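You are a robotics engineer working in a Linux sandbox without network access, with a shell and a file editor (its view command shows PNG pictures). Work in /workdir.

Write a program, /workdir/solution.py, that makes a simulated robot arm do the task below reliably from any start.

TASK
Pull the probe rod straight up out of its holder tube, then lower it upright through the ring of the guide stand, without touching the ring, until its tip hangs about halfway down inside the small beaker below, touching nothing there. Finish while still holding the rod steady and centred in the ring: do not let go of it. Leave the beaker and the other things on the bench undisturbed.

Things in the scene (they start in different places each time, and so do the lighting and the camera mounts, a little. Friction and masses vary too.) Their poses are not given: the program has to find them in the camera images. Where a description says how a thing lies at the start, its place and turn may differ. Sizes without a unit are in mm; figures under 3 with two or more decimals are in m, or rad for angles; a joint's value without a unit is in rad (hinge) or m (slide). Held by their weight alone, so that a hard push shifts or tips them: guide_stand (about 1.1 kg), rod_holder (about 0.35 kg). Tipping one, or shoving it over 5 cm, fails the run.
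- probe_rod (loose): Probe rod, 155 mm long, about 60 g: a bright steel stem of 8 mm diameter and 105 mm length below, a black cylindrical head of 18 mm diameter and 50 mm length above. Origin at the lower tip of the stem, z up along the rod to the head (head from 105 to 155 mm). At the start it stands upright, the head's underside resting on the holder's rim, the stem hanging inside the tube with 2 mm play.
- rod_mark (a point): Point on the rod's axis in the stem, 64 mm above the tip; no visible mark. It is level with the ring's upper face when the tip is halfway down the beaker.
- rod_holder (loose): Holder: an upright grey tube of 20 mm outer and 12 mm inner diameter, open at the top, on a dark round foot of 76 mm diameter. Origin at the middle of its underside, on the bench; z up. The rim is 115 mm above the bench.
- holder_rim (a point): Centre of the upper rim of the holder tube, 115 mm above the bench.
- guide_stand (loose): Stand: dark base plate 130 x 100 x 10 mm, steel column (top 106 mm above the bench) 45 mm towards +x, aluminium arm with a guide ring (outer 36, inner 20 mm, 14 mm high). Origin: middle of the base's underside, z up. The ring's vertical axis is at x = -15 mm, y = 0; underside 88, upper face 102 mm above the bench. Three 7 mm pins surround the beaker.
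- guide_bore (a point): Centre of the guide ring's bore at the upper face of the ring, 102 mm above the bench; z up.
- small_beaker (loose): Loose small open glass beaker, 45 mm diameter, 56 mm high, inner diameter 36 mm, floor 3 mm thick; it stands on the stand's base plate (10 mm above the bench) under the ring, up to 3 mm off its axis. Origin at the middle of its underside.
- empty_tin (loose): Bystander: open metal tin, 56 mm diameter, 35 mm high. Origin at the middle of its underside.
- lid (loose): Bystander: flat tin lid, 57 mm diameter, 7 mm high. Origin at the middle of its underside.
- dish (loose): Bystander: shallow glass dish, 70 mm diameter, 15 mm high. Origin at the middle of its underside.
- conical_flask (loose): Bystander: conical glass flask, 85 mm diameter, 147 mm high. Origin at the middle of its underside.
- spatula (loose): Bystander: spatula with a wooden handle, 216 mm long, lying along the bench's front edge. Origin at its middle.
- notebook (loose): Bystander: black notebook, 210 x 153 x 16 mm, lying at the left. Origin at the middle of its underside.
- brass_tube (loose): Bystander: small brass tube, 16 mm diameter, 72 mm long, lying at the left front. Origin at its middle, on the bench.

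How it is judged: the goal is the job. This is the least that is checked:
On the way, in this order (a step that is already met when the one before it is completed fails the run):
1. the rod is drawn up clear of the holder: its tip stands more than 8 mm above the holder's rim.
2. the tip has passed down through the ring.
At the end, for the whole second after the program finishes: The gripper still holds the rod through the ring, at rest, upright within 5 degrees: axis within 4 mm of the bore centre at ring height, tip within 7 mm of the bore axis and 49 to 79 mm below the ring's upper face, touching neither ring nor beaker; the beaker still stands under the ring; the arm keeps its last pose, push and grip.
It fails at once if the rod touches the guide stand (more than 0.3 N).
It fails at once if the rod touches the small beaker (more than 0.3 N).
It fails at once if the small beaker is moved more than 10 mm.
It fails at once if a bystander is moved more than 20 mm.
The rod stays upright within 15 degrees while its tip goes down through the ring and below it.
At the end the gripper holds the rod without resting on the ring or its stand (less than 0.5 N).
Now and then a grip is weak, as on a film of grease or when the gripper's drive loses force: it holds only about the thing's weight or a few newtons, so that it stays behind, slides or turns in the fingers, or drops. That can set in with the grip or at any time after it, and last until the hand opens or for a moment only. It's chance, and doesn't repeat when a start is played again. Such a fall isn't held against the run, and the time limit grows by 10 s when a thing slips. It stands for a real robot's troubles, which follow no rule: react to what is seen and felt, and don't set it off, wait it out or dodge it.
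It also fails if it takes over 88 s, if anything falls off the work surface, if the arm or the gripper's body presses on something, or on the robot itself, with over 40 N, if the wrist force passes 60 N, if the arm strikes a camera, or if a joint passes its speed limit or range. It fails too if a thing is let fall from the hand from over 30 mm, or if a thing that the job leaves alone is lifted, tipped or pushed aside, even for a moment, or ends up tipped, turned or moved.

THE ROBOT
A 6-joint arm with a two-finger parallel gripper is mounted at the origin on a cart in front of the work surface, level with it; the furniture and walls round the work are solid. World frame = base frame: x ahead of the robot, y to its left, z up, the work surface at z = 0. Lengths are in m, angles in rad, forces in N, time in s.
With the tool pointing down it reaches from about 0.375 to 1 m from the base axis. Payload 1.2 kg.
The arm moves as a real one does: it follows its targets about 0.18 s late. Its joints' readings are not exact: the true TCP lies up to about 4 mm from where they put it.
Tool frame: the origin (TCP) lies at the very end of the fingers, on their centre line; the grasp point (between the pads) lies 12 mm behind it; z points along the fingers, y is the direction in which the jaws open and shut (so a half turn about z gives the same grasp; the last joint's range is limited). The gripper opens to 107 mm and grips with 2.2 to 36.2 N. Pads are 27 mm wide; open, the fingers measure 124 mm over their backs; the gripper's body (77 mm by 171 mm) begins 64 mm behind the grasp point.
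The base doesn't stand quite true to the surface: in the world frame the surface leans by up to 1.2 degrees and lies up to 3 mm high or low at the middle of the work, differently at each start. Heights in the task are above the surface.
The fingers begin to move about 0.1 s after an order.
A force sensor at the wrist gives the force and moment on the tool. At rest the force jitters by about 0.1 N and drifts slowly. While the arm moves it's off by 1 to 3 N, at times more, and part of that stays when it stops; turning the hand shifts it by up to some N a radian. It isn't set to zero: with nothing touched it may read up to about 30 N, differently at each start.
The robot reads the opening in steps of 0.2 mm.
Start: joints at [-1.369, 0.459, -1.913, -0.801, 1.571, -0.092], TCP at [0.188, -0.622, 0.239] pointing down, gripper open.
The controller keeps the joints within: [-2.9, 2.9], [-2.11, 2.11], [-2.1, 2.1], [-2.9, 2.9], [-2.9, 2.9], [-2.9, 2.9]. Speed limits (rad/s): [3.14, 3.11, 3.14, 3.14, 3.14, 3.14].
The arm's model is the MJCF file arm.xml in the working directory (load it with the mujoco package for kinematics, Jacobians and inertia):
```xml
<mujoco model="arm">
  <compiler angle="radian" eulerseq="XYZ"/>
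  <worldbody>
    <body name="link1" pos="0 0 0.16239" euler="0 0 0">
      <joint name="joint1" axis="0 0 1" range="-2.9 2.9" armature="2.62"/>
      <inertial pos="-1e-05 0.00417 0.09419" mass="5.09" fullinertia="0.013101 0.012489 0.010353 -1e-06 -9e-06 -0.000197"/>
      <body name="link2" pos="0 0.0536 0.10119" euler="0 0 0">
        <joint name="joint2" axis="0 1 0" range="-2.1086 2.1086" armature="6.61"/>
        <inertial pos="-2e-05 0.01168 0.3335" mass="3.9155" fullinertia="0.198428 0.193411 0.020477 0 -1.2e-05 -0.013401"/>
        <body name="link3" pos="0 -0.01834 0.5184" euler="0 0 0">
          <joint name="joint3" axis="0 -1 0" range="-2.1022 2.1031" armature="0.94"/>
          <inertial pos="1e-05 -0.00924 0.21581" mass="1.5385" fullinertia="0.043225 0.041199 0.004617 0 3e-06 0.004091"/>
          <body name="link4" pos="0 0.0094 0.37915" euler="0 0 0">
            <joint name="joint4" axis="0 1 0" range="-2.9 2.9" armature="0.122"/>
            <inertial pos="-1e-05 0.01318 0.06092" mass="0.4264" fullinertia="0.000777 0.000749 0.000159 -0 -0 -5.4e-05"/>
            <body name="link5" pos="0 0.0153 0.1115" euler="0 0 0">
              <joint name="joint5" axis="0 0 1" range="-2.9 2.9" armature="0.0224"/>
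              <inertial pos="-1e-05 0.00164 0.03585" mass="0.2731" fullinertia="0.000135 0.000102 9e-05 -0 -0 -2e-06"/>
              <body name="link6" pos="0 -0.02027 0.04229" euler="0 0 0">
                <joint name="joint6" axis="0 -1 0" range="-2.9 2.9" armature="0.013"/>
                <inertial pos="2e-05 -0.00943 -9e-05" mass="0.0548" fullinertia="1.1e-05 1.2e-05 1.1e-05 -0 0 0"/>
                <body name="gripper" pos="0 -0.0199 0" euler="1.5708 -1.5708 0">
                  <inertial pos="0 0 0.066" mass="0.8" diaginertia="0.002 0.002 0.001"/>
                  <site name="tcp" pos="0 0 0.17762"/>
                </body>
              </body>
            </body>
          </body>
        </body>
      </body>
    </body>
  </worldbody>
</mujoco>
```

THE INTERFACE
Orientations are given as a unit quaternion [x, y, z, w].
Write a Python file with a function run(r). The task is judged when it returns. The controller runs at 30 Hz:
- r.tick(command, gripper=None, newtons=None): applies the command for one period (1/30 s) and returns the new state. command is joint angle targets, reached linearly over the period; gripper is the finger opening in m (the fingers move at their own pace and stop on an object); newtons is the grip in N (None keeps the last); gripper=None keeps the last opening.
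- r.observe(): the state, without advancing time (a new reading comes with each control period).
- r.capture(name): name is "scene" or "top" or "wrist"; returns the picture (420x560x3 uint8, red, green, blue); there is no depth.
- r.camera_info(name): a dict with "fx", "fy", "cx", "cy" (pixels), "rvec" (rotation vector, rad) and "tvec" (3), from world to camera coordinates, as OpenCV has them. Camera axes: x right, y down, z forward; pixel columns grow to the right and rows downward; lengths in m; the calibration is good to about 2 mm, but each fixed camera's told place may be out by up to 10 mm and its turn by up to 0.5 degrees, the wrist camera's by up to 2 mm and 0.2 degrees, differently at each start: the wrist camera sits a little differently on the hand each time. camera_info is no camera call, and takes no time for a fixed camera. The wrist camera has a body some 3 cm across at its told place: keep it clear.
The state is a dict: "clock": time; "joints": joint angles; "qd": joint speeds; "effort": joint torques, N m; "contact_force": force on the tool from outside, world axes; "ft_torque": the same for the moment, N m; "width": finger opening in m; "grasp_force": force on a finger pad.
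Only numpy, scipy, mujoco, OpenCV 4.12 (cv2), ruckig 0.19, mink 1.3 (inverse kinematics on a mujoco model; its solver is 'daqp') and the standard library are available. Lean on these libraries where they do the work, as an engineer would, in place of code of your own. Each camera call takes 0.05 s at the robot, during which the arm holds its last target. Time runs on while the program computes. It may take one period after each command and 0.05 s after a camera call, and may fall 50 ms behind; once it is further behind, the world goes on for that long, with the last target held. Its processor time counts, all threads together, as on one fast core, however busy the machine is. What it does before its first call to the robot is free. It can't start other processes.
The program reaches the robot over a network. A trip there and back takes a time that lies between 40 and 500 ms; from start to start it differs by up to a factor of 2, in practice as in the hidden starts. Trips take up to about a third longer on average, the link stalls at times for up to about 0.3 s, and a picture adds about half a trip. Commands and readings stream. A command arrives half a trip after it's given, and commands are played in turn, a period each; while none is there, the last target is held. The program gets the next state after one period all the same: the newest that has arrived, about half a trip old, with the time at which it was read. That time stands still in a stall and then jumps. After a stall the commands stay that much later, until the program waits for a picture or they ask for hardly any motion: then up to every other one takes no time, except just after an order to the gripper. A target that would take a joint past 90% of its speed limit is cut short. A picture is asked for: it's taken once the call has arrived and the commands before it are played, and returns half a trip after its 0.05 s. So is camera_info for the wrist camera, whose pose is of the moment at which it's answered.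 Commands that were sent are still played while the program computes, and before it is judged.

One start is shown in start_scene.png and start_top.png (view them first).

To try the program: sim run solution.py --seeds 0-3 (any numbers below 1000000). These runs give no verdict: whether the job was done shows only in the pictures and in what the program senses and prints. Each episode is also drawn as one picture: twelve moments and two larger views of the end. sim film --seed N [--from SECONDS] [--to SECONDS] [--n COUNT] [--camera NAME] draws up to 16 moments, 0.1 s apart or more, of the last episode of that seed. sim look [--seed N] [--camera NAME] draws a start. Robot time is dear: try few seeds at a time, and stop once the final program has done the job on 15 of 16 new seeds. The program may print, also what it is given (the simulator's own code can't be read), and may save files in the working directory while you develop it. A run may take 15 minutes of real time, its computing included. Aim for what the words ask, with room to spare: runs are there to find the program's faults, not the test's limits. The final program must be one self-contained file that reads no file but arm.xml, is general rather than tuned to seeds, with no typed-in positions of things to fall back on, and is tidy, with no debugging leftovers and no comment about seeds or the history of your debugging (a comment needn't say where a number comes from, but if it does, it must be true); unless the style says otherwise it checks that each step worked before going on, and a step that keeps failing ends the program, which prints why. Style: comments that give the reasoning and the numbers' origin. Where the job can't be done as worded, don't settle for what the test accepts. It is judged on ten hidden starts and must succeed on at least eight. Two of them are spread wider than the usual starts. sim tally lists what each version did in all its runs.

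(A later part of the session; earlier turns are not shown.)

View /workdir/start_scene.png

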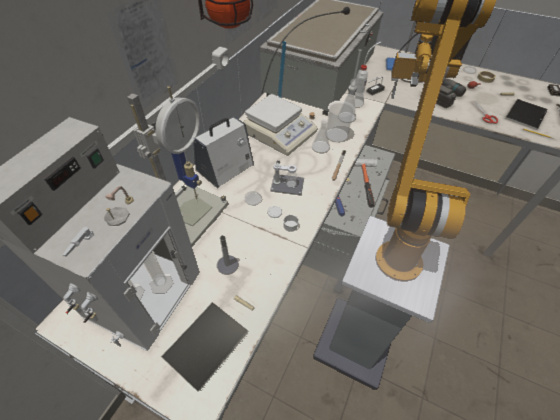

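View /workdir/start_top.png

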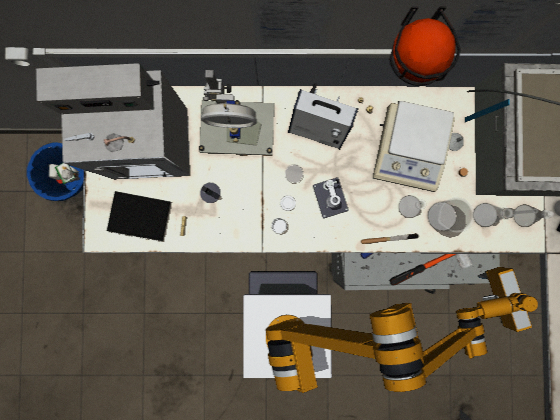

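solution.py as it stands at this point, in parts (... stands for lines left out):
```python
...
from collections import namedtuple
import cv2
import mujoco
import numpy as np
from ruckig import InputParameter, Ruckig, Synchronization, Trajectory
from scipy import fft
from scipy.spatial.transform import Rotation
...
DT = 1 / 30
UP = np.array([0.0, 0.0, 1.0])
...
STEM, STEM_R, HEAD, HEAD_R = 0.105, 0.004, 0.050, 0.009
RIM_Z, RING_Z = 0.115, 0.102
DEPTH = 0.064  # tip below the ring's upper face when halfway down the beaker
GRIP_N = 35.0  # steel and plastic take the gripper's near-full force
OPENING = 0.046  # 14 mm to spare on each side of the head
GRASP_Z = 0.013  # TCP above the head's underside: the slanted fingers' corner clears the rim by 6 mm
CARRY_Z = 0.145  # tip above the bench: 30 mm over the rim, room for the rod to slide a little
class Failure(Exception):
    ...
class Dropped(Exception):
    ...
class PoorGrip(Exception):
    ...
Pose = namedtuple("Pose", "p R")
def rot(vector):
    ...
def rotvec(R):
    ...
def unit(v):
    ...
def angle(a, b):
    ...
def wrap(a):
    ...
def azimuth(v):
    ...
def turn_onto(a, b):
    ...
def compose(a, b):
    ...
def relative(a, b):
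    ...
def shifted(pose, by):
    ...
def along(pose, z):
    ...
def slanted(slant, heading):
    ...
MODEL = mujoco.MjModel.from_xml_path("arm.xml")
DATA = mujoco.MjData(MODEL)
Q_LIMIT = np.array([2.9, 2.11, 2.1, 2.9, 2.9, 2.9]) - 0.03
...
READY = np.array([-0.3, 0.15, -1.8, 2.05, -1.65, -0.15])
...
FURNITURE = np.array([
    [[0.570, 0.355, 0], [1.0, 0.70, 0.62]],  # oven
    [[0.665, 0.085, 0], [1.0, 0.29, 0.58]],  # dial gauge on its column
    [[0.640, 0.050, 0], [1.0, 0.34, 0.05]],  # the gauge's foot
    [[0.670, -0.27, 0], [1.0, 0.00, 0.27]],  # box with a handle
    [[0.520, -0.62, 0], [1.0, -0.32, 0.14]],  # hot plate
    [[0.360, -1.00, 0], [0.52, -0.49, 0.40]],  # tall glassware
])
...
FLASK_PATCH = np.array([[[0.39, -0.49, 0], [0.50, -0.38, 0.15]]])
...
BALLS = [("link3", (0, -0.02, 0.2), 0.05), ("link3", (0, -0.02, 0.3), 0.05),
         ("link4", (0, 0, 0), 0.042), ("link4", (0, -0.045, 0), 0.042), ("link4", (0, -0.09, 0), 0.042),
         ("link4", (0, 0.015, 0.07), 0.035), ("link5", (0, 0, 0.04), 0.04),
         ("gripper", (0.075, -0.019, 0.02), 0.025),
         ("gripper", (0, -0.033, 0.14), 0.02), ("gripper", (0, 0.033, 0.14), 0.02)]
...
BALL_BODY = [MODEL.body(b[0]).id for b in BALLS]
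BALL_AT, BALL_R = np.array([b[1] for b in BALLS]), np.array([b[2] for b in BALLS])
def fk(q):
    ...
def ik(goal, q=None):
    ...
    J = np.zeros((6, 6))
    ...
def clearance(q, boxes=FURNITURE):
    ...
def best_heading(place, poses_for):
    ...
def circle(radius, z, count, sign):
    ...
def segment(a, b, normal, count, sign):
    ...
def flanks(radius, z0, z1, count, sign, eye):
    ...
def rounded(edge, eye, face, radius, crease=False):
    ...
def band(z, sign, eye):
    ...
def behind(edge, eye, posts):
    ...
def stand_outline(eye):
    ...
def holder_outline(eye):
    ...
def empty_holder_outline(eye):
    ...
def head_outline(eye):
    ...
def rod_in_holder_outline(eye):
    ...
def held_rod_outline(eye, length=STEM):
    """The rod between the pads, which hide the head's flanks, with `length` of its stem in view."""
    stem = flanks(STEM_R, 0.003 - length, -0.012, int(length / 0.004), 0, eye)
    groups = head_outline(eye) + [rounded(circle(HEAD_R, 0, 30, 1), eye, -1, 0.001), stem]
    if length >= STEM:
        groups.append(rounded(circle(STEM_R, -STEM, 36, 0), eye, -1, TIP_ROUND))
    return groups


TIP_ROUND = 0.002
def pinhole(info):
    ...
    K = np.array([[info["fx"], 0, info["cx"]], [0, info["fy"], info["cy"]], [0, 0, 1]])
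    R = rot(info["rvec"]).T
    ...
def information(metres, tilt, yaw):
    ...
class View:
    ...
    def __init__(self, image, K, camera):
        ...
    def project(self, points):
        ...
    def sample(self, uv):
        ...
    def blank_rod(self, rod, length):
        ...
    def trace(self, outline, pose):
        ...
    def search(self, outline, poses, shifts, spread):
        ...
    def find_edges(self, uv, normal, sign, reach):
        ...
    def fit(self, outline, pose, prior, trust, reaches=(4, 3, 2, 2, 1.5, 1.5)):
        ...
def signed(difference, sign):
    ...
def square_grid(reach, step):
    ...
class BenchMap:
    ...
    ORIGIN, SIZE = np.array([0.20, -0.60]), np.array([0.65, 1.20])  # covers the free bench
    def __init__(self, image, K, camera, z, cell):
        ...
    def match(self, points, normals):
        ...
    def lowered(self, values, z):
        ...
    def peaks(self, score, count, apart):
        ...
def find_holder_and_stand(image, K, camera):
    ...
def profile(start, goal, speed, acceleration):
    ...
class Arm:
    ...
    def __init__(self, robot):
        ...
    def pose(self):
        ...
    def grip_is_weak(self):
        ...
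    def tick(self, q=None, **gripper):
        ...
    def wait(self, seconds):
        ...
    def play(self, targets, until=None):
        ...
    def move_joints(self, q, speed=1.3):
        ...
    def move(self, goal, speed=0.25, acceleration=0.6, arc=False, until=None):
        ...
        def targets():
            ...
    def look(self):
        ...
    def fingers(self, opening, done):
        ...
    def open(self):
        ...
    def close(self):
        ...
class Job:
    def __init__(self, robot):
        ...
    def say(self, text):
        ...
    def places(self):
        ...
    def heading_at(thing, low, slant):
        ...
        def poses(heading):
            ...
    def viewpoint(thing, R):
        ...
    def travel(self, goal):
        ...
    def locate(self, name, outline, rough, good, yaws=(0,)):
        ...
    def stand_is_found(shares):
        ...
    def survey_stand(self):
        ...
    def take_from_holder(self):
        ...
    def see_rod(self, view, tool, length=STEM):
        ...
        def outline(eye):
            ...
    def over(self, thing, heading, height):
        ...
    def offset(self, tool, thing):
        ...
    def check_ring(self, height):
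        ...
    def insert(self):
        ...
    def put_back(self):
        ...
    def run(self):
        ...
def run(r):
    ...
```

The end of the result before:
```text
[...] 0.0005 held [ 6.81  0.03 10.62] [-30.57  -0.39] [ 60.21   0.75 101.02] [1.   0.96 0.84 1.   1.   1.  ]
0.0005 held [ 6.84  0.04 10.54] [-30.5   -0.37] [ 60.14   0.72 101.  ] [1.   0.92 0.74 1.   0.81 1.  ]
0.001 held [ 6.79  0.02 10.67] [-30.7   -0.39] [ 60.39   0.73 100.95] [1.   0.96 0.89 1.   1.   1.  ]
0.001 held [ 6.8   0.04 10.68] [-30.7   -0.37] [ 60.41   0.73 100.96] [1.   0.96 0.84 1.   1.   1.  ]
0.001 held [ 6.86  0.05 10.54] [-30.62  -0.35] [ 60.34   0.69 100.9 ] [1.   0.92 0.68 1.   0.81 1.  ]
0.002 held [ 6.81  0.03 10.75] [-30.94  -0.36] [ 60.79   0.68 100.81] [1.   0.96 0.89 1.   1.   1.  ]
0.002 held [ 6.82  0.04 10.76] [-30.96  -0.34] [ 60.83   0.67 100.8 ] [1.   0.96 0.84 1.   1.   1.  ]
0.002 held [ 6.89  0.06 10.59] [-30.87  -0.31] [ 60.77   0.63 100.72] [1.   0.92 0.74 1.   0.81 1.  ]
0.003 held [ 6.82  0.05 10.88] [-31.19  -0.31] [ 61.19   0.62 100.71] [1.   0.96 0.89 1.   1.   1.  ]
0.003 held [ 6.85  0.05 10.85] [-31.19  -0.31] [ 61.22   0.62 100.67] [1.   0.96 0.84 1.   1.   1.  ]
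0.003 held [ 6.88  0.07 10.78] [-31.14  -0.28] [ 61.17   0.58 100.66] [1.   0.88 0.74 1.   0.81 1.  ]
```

```bash
cd /workdir; sed -i 's/-1, TIP_ROUND))/-1, 0.0015))/; /^TIP_ROUND/,+2d' solution.py
cat > wrap.txt <<'E'

import pickle as _pk
_run=run
class _Log:
    def __init__(s,r):s.r=r;s.pics=[];s.st=[];s.info={}
    def observe(s):return s.r.observe()
    def camera_info(s,n):s.info[n]=s.r.camera_info(n);return s.info[n]
    def capture(s,n):
        im=s.r.capture(n);s.pics.append((n,im,s.r.observe()));return im
    def tick(s,q,**k):
        x=s.r.tick(q,**k);s.st.append(np.r_[x['clock'],x['width'],x['grasp_force'],x['contact_force'],x['joints'],q]);return x
def run(r):
    L=_Log(r)
    try:_run(L)
    finally:
        n='data/r_%d.pkl'%int(abs(L.info['top']['tvec'][0])*1e6);print(n)
        _pk.dump(dict(pics=L.pics,st=np.array(L.st),info=L.info),open(n,'wb'))
E
cat solution.py wrap.txt > dev.py; sim run dev.py --seeds 0-3
```

```text
seed 0: ran (25.89 s, 0.34 s of it while the program computed)
  peaks (forces smoothed over 0.04 s; joint_speed as a share of its limit): {'wrist_N': 0.86, 'joint_speed': 0.41}
  printed:
      6.8 s  ring at [0.4344 0.2745 0.1104], outline found [0.74 0.57 1.  ]
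      9.3 s  rod at [ 0.4277 -0.068   0.1178], outline found [0.95 1.   1.   1.   1.   1.  ]
     16.2 s  rod in hand [ 6.2  0.1 10.9] [-28.6   0.2] moved 0.5 [1.   0.88 0.74 1.   1.   1.  ] grip 35.0
     19.6 s  rod in hand [ 6.3  0.2 10.8] [-28.6   0.3] moved 0.1 [1.   0.88 0.79 1.   0.92 1.  ] grip 35.0
     19.6 s  tip 43.0 mm above the ring, 0.3 mm off its axis [ 0.3 -0.2  0.1] [0.78 0.64 0.9 ]
     21.6 s  rod in hand [ 6.3  0.2 10.7] [-28.6   0.3] moved 0.1 [1.   0.88 0.68 1.   0.96 1.  ] grip 35.0
     21.6 s  tip 12.0 mm above the ring, 0.2 mm off its axis [0.1 0.  0.1] [0.83 0.48 0.9 ]
     24.4 s  rod in hand [ 6.4  0.1 10.6] [-28.6   0.2] moved 0.0 [1.   0.88 0.84 1.   1.  ] grip 35.0
     24.4 s  tip -63.8 mm above the ring, 0.6 mm off its axis [ 0.3  0.4 -0.1] [0.95 0.57 0.9 ]
     24.4 s  done: the rod hangs through the ring
    data/r_63863.pkl
seed 1: ran (24.17 s, 0.44 s of it while the program computed)
  peaks (forces smoothed over 0.04 s; joint_speed as a share of its limit): {'wrist_N': 1.09, 'joint_speed': 0.41}
  printed:
      6.0 s  ring at [ 0.5055 -0.114   0.1069], outline found [0.8  0.83 0.95]
      8.5 s  rod at [0.5432 0.311  0.1164], outline found [1.   1.   1.   1.   1.   0.89]
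     14.8 s  rod in hand [ 7.4 -1.4 10.2] [-35.4   0.1] moved 0.5 [0.96 0.92 0.79 0.93 0.77 0.83] grip 35.0
     18.3 s  rod in hand [ 7.4 -1.8 10.3] [-35.5   0. ] moved 0.1 [1.   0.92 0.21 1.   1.   1.  ] grip 35.0
     18.3 s  tip 42.5 mm above the ring, 1.0 mm off its axis [ 0.9 -0.6  0.4] [0.93 0.52 0.9 ]
     20.2 s  rod in hand [ 7.3 -1.8 10.3] [-35.5  -0. ] moved 0.1 [1.   0.92 0.84 1.   1.   1.  ] grip 35.0
     20.2 s  tip 12.2 mm above the ring, 0.2 mm off its axis [ 0.3  0.  -0.1] [0.87 0.6  0.84]
     22.8 s  rod in hand [ 7.3 -1.8 10.3] [-35.5  -0.1] moved 0.0 [1.   0.96 0.84 0.93 1.  ] grip 35.0
     22.8 s  tip -63.3 mm above the ring, 0.3 mm off its axis [ 0.3 -0.  -0.6] [0.63 0.55 0.69]
     22.8 s  done: the rod hangs through the ring
    data/r_61688.pkl
seed 2: ran (26.97 s, 0.28 s of it while the program computed)
  peaks (forces smoothed over 0.04 s; joint_speed as a share of its limit): {'wrist_N': 1.16, 'joint_speed': 0.41}
  printed:
      6.7 s  ring at [0.4562 0.2831 0.1069], outline found [1.   0.89 0.98]
      9.6 s  rod at [ 0.4146 -0.2866  0.1113], outline found [0.97 0.95 0.97 1.   1.   1.  ]
     16.4 s  rod in hand [ 5.9 -0.  11.1] [-28.8  -0.1] moved 0.5 [1.   0.92 0.84 1.   1.   1.  ] grip 35.0
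     20.7 s  rod in hand [ 5.9 -0.1 11.1] [-28.8  -0.1] moved 0.0 [1.   0.88 0.79 1.   0.92 1.  ] grip 35.0
     20.7 s  tip 42.7 mm above the ring, 0.4 mm off its axis [-0.2 -0.3  0.3] [1.   0.73 1.  ]
     22.7 s  rod in hand [ 5.9 -0.1 11.1] [-28.8  -0.1] moved 0.0 [1.   0.88 0.79 1.   0.96 0.72] grip 35.0
     22.7 s  tip 11.8 mm above the ring, 0.2 mm off its axis [ 0.1 -0.2  0.2] [1.   0.79 0.97]
     25.5 s  rod in hand [ 5.9 -0.1 11.1] [-28.8  -0.1] moved 0.0 [1.   0.88 0.79 1.   1.  ] grip 35.0
     25.5 s  tip -64.2 mm above the ring, 0.6 mm off its axis [ 0.5 -0.   0.2] [1.   0.88 0.94]
     25.5 s  done: the rod hangs through the ring
    data/r_67668.pkl
seed 3: ran (25.04 s, 0.33 s of it while the program computed)
  peaks (forces smoothed over 0.04 s; joint_speed as a share of its limit): {'wrist_N': 1.88, 'joint_speed': 0.41}
  printed:
      6.1 s  ring at [ 0.4873 -0.2239  0.1009], outline found [1.   0.71 0.94]
      8.8 s  rod at [0.4881 0.2196 0.1146], outline found [1. 1. 1. 1. 1. 1.]
     15.4 s  rod in hand [ 6.  -0.3 11. ] [-28.6  -0. ] moved 0.6 [1.   0.88 0.74 1.   0.96 1.  ] grip 35.0
     19.1 s  rod in hand [ 6.1 -0.3 10.8] [-28.6  -0. ] moved 0.2 [1.   0.92 0.84 1.   0.98 1.  ] grip 35.0
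     19.1 s  tip 42.9 mm above the ring, 0.2 mm off its axis [-0.1 -0.1  0.3] [1.   0.59 0.47]
     21.0 s  rod in hand [ 6.2 -0.3 10.5] [-28.6  -0. ] moved 0.2 [1.   0.88 0.84 1.   0.98 1.  ] grip 35.0
     21.0 s  tip 12.0 mm above the ring, 0.3 mm off its axis [-0.   0.1  0.2] [1.   0.61 0.52]
     23.6 s  rod in hand [ 6.3 -0.3 10.4] [-28.6  -0.1] moved 0.1 [1.   0.88 0.84 0.86 1.  ] grip 35.0
     23.6 s  tip -63.9 mm above the ring, 0.6 mm off its axis [0.4 0.1 0.1] [0.98 0.6  0.48]
     23.6 s  done: the rod hangs through the ring
    data/r_50643.pkl
seed 0 drawn, picture: /workdir/pics/film_13_0.png
seed 1 drawn, picture: /workdir/pics/film_13_1.png
seed 2 drawn, picture: /workdir/pics/film_13_2.png
seed 3 drawn, picture: /workdir/pics/film_13_3.png
4 run
```

View /workdir/pics/film_13_1.png

```bash
cd /workdir; cat > show.py <<'E'
import sys,pickle,numpy as np,cv2
rows=[]
for f in sys.argv[2:]:
    P=[p for p in pickle.load(open('data/r_%s.pkl'%f,'rb'))['pics'] if p[0]=='wrist']
    P=eval('P[%s]'%sys.argv[1]);r=[]
    for n,im,s in P:
        im=cv2.resize((255*(im[:350,200:420]/255.)**.7).astype(np.uint8),None,fx=1.5,fy=1.5,interpolation=cv2.INTER_CUBIC);cv2.putText(im,'%.1f'%s['clock'],(3,20),0,.7,(255,0,0),2);r.append(im)
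    rows+=r
while len(rows)%6:rows.append(rows[0]*0)
cv2.imwrite('a.png',np.vstack([np.hstack(rows[i:i+6]) for i in range(0,len(rows),6)])[...,::-1])
E
python show.py -3: 63863 61688 67668 50643
```

View /workdir/a.png

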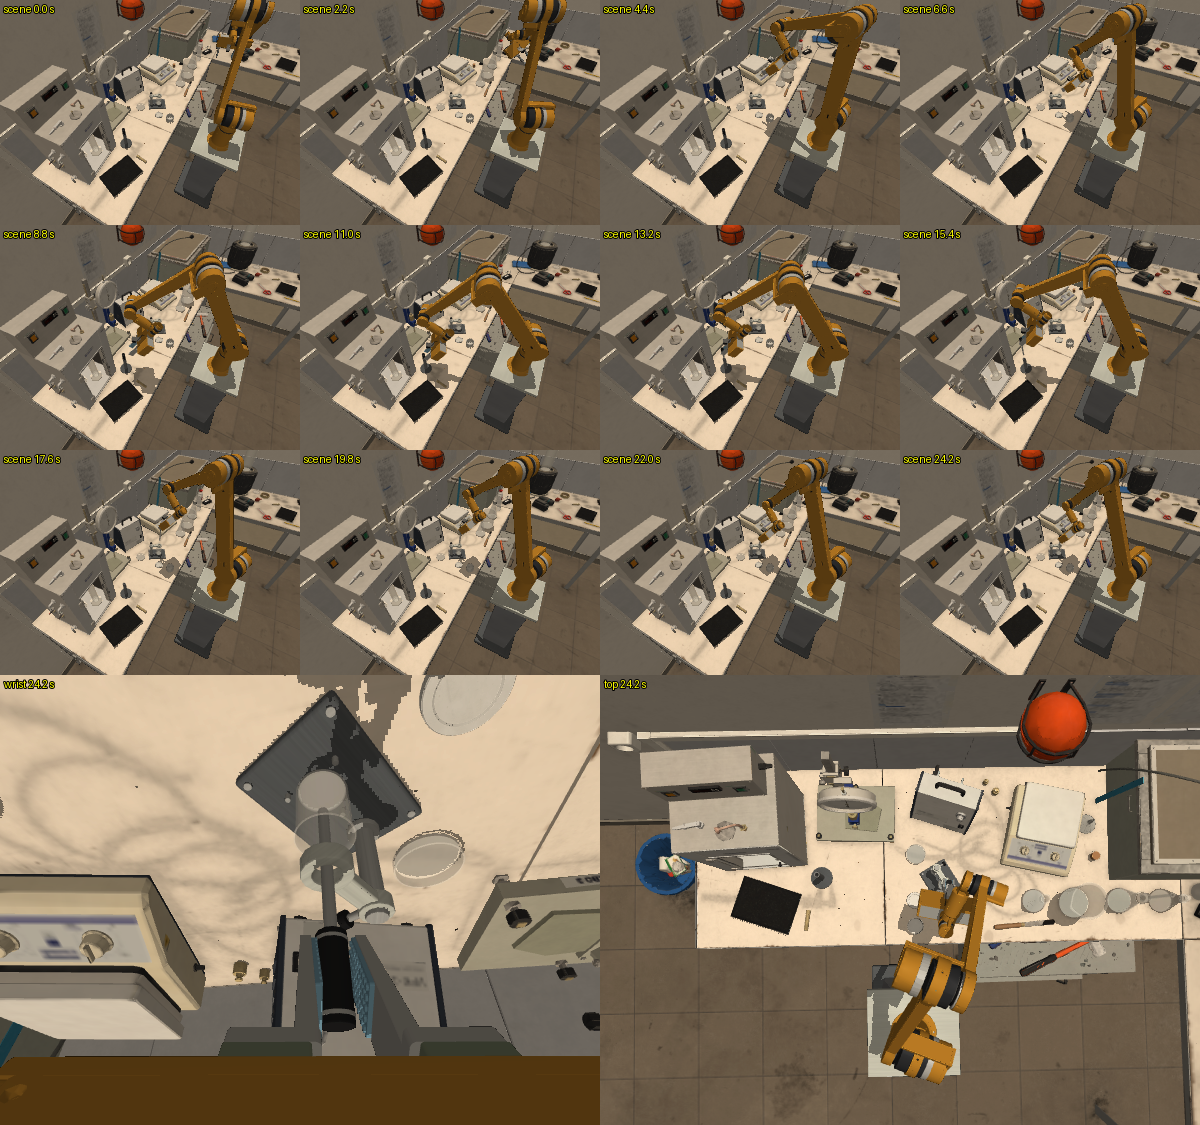

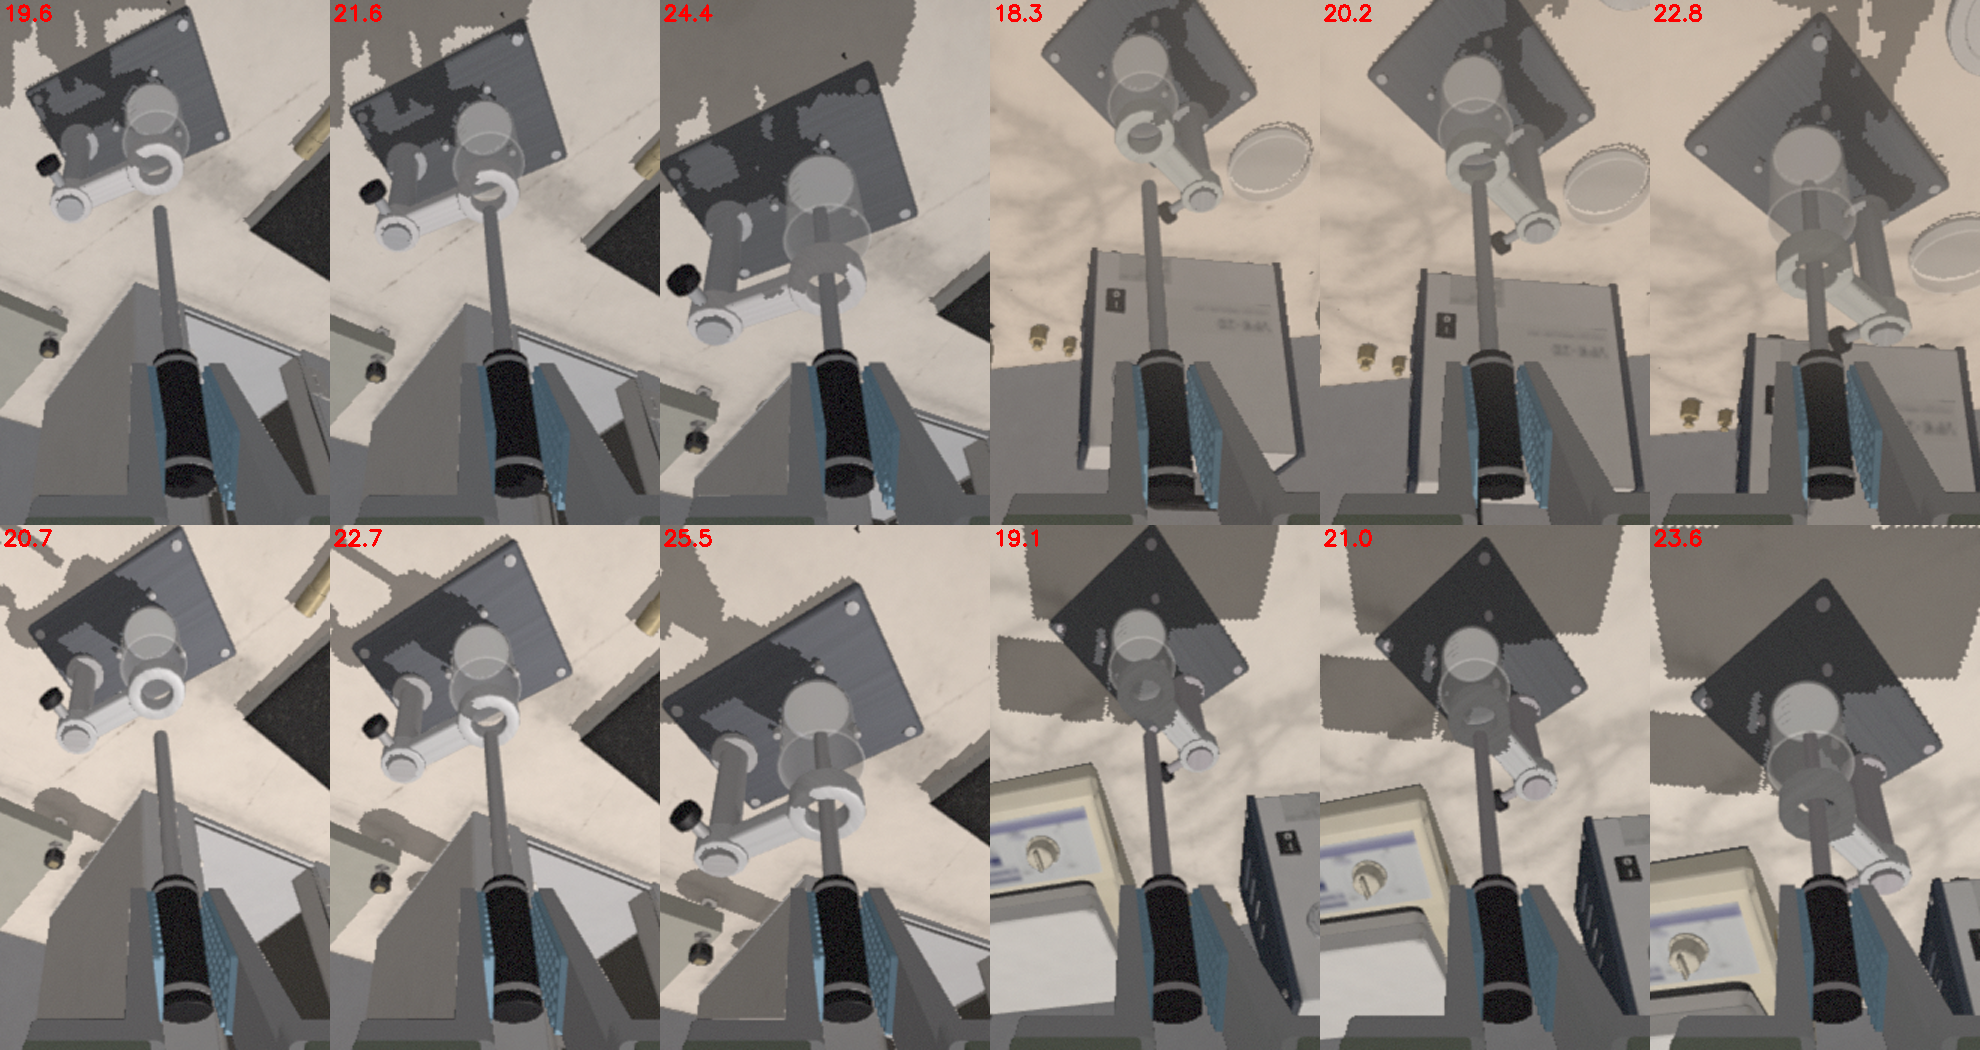

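```bash
cd /workdir; (cat solution.py; cat <<'E'

def run(r):
    j=Job(r);j.run();a=j.arm;c=a.pose;h=np.r_[unit(c.R[:2,2]),0];print('slant',np.degrees(j.slant))
    for name,d in(('fwd',h),('back',-h),('left',np.cross(UP,h)),('right',-np.cross(UP,h))):
        a.move(shifted(c,.003*d),.03);a.wait(.9);F=[]
        for k in range(12):a.tick();F.append(a.state['contact_force'])
        f0=np.mean(F,0);L=[]
        for s in np.arange(.003,.0095,.00006):
            a.tick(ik(shifted(c,s*d),a.q));L.append(((fk(a.state['joints']).p-c.p)@d*1e3,-(a.state['contact_force']-f0)@d))
            if L[-1][1]>1.:break
        print(name,[(round(float(x),1),round(float(f),1)) for x,f in L[-24::2]]);a.move(c,.03)
E
) > touch.py; sim run touch.py --seeds 3-4 | grep -v 'rod in hand'; sim run dev.py --seeds 5-12 | grep -v drawn
```

```text
seed 3: ran (42.68 s, 0.23 s of it while the program computed)
  peaks (forces smoothed over 0.04 s; joint_speed as a share of its limit): {'wrist_N': 2.3, 'joint_speed': 0.41}
  printed:
      6.0 s  ring at [ 0.4873 -0.2239  0.1009], outline found [0.99 0.71 0.96]
      8.6 s  rod at [0.4881 0.2196 0.1146], outline found [1. 1. 1. 1. 1. 1.]
     18.7 s  tip 42.9 mm above the ring, 0.2 mm off its axis [-0.1 -0.1  0.3] [1.   0.55 0.47]
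     20.6 s  tip 12.1 mm above the ring, 0.1 mm off its axis [0.  0.1 0.1] [1.   0.61 0.52]
     23.2 s  tip -63.9 mm above the ring, 0.6 mm off its axis [0.4 0.1 0.1] [0.98 0.58 0.53]
     23.2 s  done: the rod hangs through the ring
    slant 29.999999999999996
    fwd [(7.3, -0.2), (7.5, -0.1), (7.6, -0.3), (7.7, -0.1), (7.8, -0.1), (7.9, 0.2), (8.0, 0.2), (8.0, 0.4), (8.1, 0.6), (8.2, 0.6), (8.3, 0.8), (8.3, 0.8)]
    back [(3.3, -0.1), (3.4, -0.0), (3.5, 0.1), (3.6, 0.1), (3.7, -0.1), (3.8, 0.0), (3.9, 0.3), (4.0, 0.6), (4.1, 0.5), (4.1, 0.6), (4.2, 0.7), (4.3, 0.9)]
    left [(5.4, 0.2), (5.5, 0.2), (5.6, 0.2), (5.7, 0.3), (5.9, 0.2), (6.0, 0.3), (6.1, 0.3), (6.3, 0.3), (6.3, 0.4), (6.4, 0.7), (6.5, 0.5), (6.5, 0.9)]
    right [(4.4, 0.0), (4.6, 0.1), (4.7, -0.0), (4.8, 0.1), (5.0, 0.3), (5.1, 0.1), (5.2, -0.1), (5.3, 0.1), (5.4, 0.1), (5.5, 0.2), (5.5, 0.4), (5.6, 0.8)]
seed 4: ran (44.32 s, 0.46 s of it while the program computed)
  peaks (forces smoothed over 0.04 s; joint_speed as a share of its limit): {'wrist_N': 2.27, 'joint_speed': 0.41}
  printed:
      6.8 s  ring at [0.5303 0.2924 0.1052], outline found [0.95 0.8  0.82]
      9.4 s  rod at [ 0.6218 -0.1263  0.1174], outline found [1. 1. 1. 1. 1. 1.]
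     19.8 s  tip 42.9 mm above the ring, 0.5 mm off its axis [ 0.5 -0.   0.1] [1.   0.82 0.88]
     21.8 s  tip 12.3 mm above the ring, 0.3 mm off its axis [ 0.2  0.1 -0.2] [1.   0.71 0.68]
     24.6 s  tip -63.9 mm above the ring, 0.4 mm off its axis [ 0.5  0.2 -0.2] [1.   0.85 0.85]
     24.6 s  done: the rod hangs through the ring
    slant 29.999999999999996
    fwd [(7.3, 0.1), (7.4, -0.1), (7.6, -0.1), (7.7, 0.1), (7.7, 0.1), (7.8, -0.1), (8.0, -0.0), (8.0, -0.0), (8.1, 0.2), (8.2, 0.6), (8.3, 0.6), (8.4, 0.8)]
    back [(3.5, 0.1), (3.6, 0.1), (3.6, -0.0), (3.7, -0.1), (3.9, -0.2), (4.0, -0.1), (4.1, -0.1), (4.2, 0.2), (4.3, 0.4), (4.3, 0.5), (4.4, 0.6), (4.5, 0.9)]
    left [(5.2, -0.1), (5.6, -0.0), (5.8, 0.0), (5.8, 0.0), (5.9, 0.1), (5.9, -0.1), (6.1, 0.0), (6.3, -0.1), (6.4, 0.2), (6.5, 0.5), (6.6, 0.8), (6.6, 0.9)]
    right [(4.3, -0.3), (4.4, -0.3), (4.5, -0.2), (4.7, -0.1), (4.8, -0.1), (4.9, -0.4), (5.1, -0.4), (5.1, -0.4), (5.2, 0.0), (5.3, 0.3), (5.3, 0.2), (5.3, 0.7)]
seed 3 drawn, picture: /workdir/pics/film_15_3.png
seed 4 drawn, picture: /workdir/pics/film_15_4.png
2 run
seed 5: ran (25.67 s, 0.35 s of it while the program computed)
  peaks (forces smoothed over 0.04 s; joint_speed as a share of its limit): {'wrist_N': 0.97, 'joint_speed': 0.41}
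  printed:
      6.7 s  ring at [0.3858 0.2214 0.1045], outline found [1.   0.94 0.98]
      9.3 s  rod at [ 0.5842 -0.1657  0.1098], outline found [1.   1.   0.94 0.96 0.96 0.37]
     15.9 s  rod in hand [ 5.9  0.1 10.8] [-28.7   0.1] moved 0.9 [1.   0.88 0.79 0.86 0.81 1.  ] grip 35.0
     19.6 s  rod in hand [ 5.9  0.1 10.6] [-28.7   0. ] moved 0.1 [0.92 0.88 0.63 0.86 1.   1.  ] grip 35.0
     19.6 s  tip 43.0 mm above the ring, 0.3 mm off its axis [-0.1 -0.2  0.1] [1.   0.69 1.  ]
     21.5 s  rod in hand [ 5.9  0.1 10.6] [-28.7   0. ] moved 0.0 [0.92 0.88 0.79 0.86 1.   1.  ] grip 35.0
     21.5 s  tip 12.0 mm above the ring, 0.2 mm off its axis [ 0.2 -0.1  0.1] [1.  0.7 1. ]
     24.2 s  rod in hand [ 6.   0.1 10.5] [-28.7  -0. ] moved 0.0 [0.96 0.88 0.79 0.86 1.  ] grip 35.0
     24.2 s  tip -64.1 mm above the ring, 0.7 mm off its axis [0.6 0.  0.1] [1.   0.82 0.97]
     24.2 s  done: the rod hangs through the ring
    data/r_58254.pkl
seed 6: ran (38.85 s, 0.43 s of it while the program computed)
  peaks (forces smoothed over 0.04 s; joint_speed as a share of its limit): {'wrist_N': 10.72, 'joint_speed': 0.41}
  printed:
      6.3 s  ring at [0.3682 0.2342 0.1107], outline found [1.   0.62 0.89]
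      8.6 s  rod at [ 0.4761 -0.1196  0.1166], outline found [1.   1.   1.   0.77 0.   0.28]
     15.1 s  rod in hand [ 2.4  0.1 10.3] [-30.3   0.1] moved 4.8 [1.   0.92 0.79 0.79 0.96 1.  ] grip 35.0
     15.1 s  the grip gave way during the pull: putting it back
     16.6 s  rod in hand [ 2.4  0.1 10.4] [-30.3   0.1] moved 0.1 [1.   0.92 0.68 0.79 0.96 1.  ] grip 35.0
     16.6 s  tip 29.9 mm above the holder, 0.8 mm off its axis [0.98 1.   0.48]
     23.2 s  rod at [ 0.4757 -0.1192  0.1187], outline found [0.98 1.   1.   1.   1.   0.95]
     29.5 s  rod in hand [ 6.2  0.1 10.7] [-28.9   0.1] moved 0.9 [1.   0.88 0.79 0.79 1.   0.5 ] grip 35.0
     32.9 s  rod in hand [ 6.4  0.1 10.4] [-29.1   0.2] moved 0.3 [1.   0.88 0.79 0.93 0.98 1.  ] grip 35.0
     32.9 s  tip 42.9 mm above the ring, 1.0 mm off its axis [ 0.3 -0.   0.1] [1.   0.77 0.96]
     34.7 s  rod in hand [ 6.5  0.1 10.4] [-29.1   0.2] moved 0.1 [1.   0.88 0.79 0.86 1.   0.82] grip 35.0
     34.7 s  tip 12.1 mm above the ring, 0.3 mm off its axis [ 0.2 -0.1 -0. ] [1.   0.58 0.94]
     37.3 s  rod in hand [ 6.5  0.1 10.4] [-29.1   0.2] moved 0.0 [1.   0.92 0.79 1.   1.  ] grip 35.0
     37.3 s  tip -63.6 mm above the ring, 0.5 mm off its axis [ 0.4  0.3 -0.4] [1.   0.82 0.86]
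     37.3 s  done: the rod hangs through the ring
    data/r_25792.pkl
seed 7: ran (26.3 s, 0.51 s of it while the program computed)
  peaks (forces smoothed over 0.04 s; joint_speed as a share of its limit): {'wrist_N': 3.02, 'joint_speed': 0.41}
  printed:
      6.5 s  ring at [ 0.4259 -0.2356  0.1011], outline found [1.   0.74 0.96]
      9.4 s  rod at [0.5102 0.3477 0.1227], outline found [0.98 1.   1.   1.   1.   1.  ]
     15.9 s  rod in hand [ 7.7 -0.7 10.4] [-35.3   0. ] moved 0.4 [1.   0.81 0.06 0.86 0.98 1.  ] grip 35.0
     20.3 s  rod in hand [ 7.7 -0.8 10.1] [-35.2  -0. ] moved 0.3 [0.96 0.92 0.83 1.   0.92 1.  ] grip 35.0
     20.3 s  tip 43.0 mm above the ring, 0.3 mm off its axis [ 0.  -0.2  0.2] [1.   0.59 0.75]
     22.2 s  rod in hand [ 7.8 -0.8  9.8] [-35.2  -0. ] moved 0.1 [0.96 0.96 0.83 1.   0.98 1.  ] grip 35.0
     22.2 s  tip 12.2 mm above the ring, 0.2 mm off its axis [ 0.   0.1 -0. ] [1.   0.51 0.92]
     24.9 s  rod in hand [ 7.9 -0.8  9.7] [-35.2  -0. ] moved 0.0 [0.96 0.92 0.89 1.   1.  ] grip 35.0
     24.9 s  tip -63.5 mm above the ring, 0.8 mm off its axis [ 0.5 -0.2 -0.4] [1.   0.61 0.56]
     24.9 s  done: the rod hangs through the ring
    data/r_32536.pkl
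seed 8: ran (25.5 s, 0.29 s of it while the program computed)
  peaks (forces smoothed over 0.04 s; joint_speed as a share of its limit): {'wrist_N': 1.04, 'joint_speed': 0.41}
  printed:
      6.8 s  ring at [0.44   0.2174 0.1049], outline found [0.98 0.82 0.96]
      9.3 s  rod at [ 0.4718 -0.1168  0.116 ], outline found [0.98 1.   1.   1.   1.   1.  ]
     16.0 s  rod in hand [ 6.  -0.8 10.9] [-28.8  -0.1] moved 0.6 [1.   0.92 0.84 1.   1.   1.  ] grip 35.0
     19.4 s  rod in hand [ 6.  -0.9 10.7] [-28.7  -0.2] moved 0.2 [1.   0.92 0.84 1.   1.   1.  ] grip 35.0
     19.4 s  tip 43.0 mm above the ring, 0.4 mm off its axis [ 0.4 -0.1  0.2] [0.99 0.8  0.79]
     21.2 s  rod in hand [ 6.1 -0.9 10.5] [-28.7  -0.2] moved 0.1 [1.   0.92 0.89 1.   1.   1.  ] grip 35.0
     21.2 s  tip 12.3 mm above the ring, 0.3 mm off its axis [ 0.2 -0.1 -0.1] [0.99 0.77 0.81]
     24.0 s  rod in hand [ 6.1 -1.  10.6] [-28.7  -0.3] moved 0.1 [1.   0.92 0.89 1.   1.  ] grip 35.0
     24.0 s  tip -63.9 mm above the ring, 0.7 mm off its axis [ 0.6  0.  -0.1] [1.   0.8  0.66]
     24.0 s  done: the rod hangs through the ring
    data/r_51359.pkl
seed 9: ran (28.97 s, 0.7 s of it while the program computed)
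  peaks (forces smoothed over 0.04 s; joint_speed as a share of its limit): {'wrist_N': 1.0, 'joint_speed': 0.41}
  printed:
      6.5 s  ring at [ 0.533  -0.1648  0.1048], outline found [0.96 0.67 0.9 ]
      9.1 s  rod at [0.5703 0.2618 0.1138], outline found [0.95 1.   0.91 0.83 1.   1.  ]
     15.8 s  rod in hand [8.9 0.2 9.1] [-42.5   0.4] moved 1.9 [1.   0.46 0.47 1.   0.71 0.35] grip 35.0
     19.5 s  rod in hand [8.7 0.1 8.7] [-41.2  -0. ] moved 2.2 [1.   0.46 0.74 1.   0.87 0.88] grip 35.0
     19.5 s  tip 43.3 mm above the ring, 4.6 mm off its axis [ 0.3 -0.1  0.1] [1.   0.68 0.94]
     21.3 s  rod in hand [8.7 0.2 8.7] [-41.1   0.1] moved 0.1 [1.   0.5  0.63 1.   0.85 1.  ] grip 35.0
     21.3 s  tip 43.0 mm above the ring, 0.2 mm off its axis [ 0.2  0.1 -0. ] [1.   0.69 0.91]
     23.2 s  rod in hand [8.7 0.  8.8] [-41.1  -0. ] moved 0.1 [0.92 0.5  0.74 1.   0.83 1.  ] grip 35.0
     23.2 s  tip 12.0 mm above the ring, 0.1 mm off its axis [ 0.2 -0.   0. ] [1.   0.67 0.84]
     26.0 s  rod in hand [8.3 0.2 9.7] [-40.5  -0.2] moved 1.0 [0.75 0.5  0.47 0.86 0.88] grip 35.0
     26.0 s  tip -64.3 mm above the ring, 1.9 mm off its axis [ 0.4 -0.1  0.1] [0.97 0.76 0.93]
     27.5 s  rod in hand [8.1 0.2 9.9] [-40.3  -0.2] moved 0.4 [0.83 0.46 0.53 1.   0.94] grip 35.0
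     27.5 s  tip -64.0 mm above the ring, 0.7 mm off its axis [ 0.2 -0.1 -0. ] [0.97 0.75 0.97]
     27.5 s  done: the rod hangs through the ring
    data/r_64563.pkl
seed 10: ran (24.26 s, 0.35 s of it while the program computed)
  peaks (forces smoothed over 0.04 s; joint_speed as a share of its limit): {'wrist_N': 1.34, 'joint_speed': 0.41}
  printed:
      6.1 s  ring at [0.4324 0.1097 0.1063], outline found [0.99 0.61 0.96]
      8.5 s  rod at [ 0.52   -0.2848  0.1148], outline found [0.97 1.   1.   1.   1.   1.  ]
     14.9 s  rod in hand [ 6.  -1.6 11.1] [-28.8   0.2] moved 0.5 [1.   0.96 0.74 0.86 1.   0.88] grip 35.0
     18.4 s  rod in hand [ 6.  -1.7 11. ] [-28.8   0.1] moved 0.1 [1.   0.96 0.84 1.   1.   1.  ] grip 35.0
     18.4 s  tip 42.9 mm above the ring, 0.4 mm off its axis [ 0.  -0.2  0.2] [1.   0.61 0.49]
     20.2 s  rod in hand [ 6.  -1.7 10.9] [-28.8   0.1] moved 0.0 [1.   0.92 0.84 1.   1.   1.  ] grip 35.0
     20.2 s  tip 12.0 mm above the ring, 0.2 mm off its axis [ 0.2 -0.1  0.1] [0.97 0.71 0.81]
     22.9 s  rod in hand [ 6.  -1.7 11. ] [-28.8   0.1] moved 0.0 [1.   0.96 0.84 1.   1.  ] grip 35.0
     22.9 s  tip -64.0 mm above the ring, 0.5 mm off its axis [0.5 0.1 0. ] [1.   0.7  0.84]
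     22.9 s  done: the rod hangs through the ring
    data/r_48198.pkl
seed 11: ran (23.69 s, 0.28 s of it while the program computed)
  peaks (forces smoothed over 0.04 s; joint_speed as a share of its limit): {'wrist_N': 0.99, 'joint_speed': 0.41}
  printed:
      6.1 s  ring at [0.4097 0.1742 0.1006], outline found [0.99 0.8  0.98]
      8.3 s  rod at [ 0.4648 -0.0993  0.114 ], outline found [0.94 1.   1.   1.   1.   1.  ]
     14.7 s  rod in hand [ 6.   0.2 10.9] [-28.7   0.1] moved 0.6 [1.   0.88 0.84 1.   1.   1.  ] grip 35.0
     17.8 s  rod in hand [ 6.1  0.2 10.9] [-28.6   0. ] moved 0.1 [1.   0.88 0.68 1.   0.98 1.  ] grip 35.0
     17.8 s  tip 42.6 mm above the ring, 0.2 mm off its axis [-0.  -0.1  0.4] [0.96 0.65 1.  ]
     19.6 s  rod in hand [ 6.1  0.2 10.8] [-28.6   0.1] moved 0.0 [1.   0.88 0.58 1.   0.96 1.  ] grip 35.0
     19.6 s  tip 11.9 mm above the ring, 0.2 mm off its axis [ 0.2 -0.1  0.2] [0.97 0.57 0.88]
     22.2 s  rod in hand [ 6.1  0.2 10.8] [-28.6   0. ] moved 0.0 [1.   0.88 0.84 1.   1.  ] grip 35.0
     22.2 s  tip -63.6 mm above the ring, 0.8 mm off its axis [ 0.7 -0.  -0.4] [0.99 0.8  0.85]
     22.2 s  done: the rod hangs through the ring
    data/r_47370.pkl
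seed 12: ran (27.62 s, 1.17 s of it while the program computed)
  peaks (forces smoothed over 0.04 s; joint_speed as a share of its limit): {'wrist_N': 2.39, 'joint_speed': 0.41}
  printed:
      7.5 s  ring at [0.4189 0.2638 0.1031], outline found [1.   0.91 1.  ]
     10.5 s  rod at [ 0.5067 -0.2717  0.1206], outline found [1.   0.95 1.   1.   1.   0.94]
     17.2 s  rod in hand [ 6.  -0.4 10.9] [-28.7   0. ] moved 0.8 [1.   0.88 0.74 0.93 0.92 1.  ] grip 35.0
     21.4 s  rod in hand [ 6.  -0.4 10.8] [-28.6   0. ] moved 0.2 [0.96 0.85 0.79 0.93 0.92 1.  ] grip 35.0
     21.4 s  tip 42.9 mm above the ring, 0.4 mm off its axis [-0.1 -0.3  0.2] [0.98 0.8  0.9 ]
     23.4 s  rod in hand [ 6.  -0.4 10.7] [-28.6  -0. ] moved 0.1 [0.96 0.85 0.84 0.93 0.96 1.  ] grip 35.0
     23.4 s  tip 11.9 mm above the ring, 0.2 mm off its axis [0.  0.1 0.2] [0.99 0.83 0.93]
     26.2 s  rod in hand [ 6.1 -0.5 10.6] [-28.6  -0. ] moved 0.1 [0.96 0.85 0.84 1.   1.  ] grip 35.0
     26.2 s  tip -63.9 mm above the ring, 0.6 mm off its axis [ 0.4  0.2 -0. ] [1.   0.84 0.94]
     26.2 s  done: the rod hangs through the ring
    data/r_39038.pkl
8 run
```

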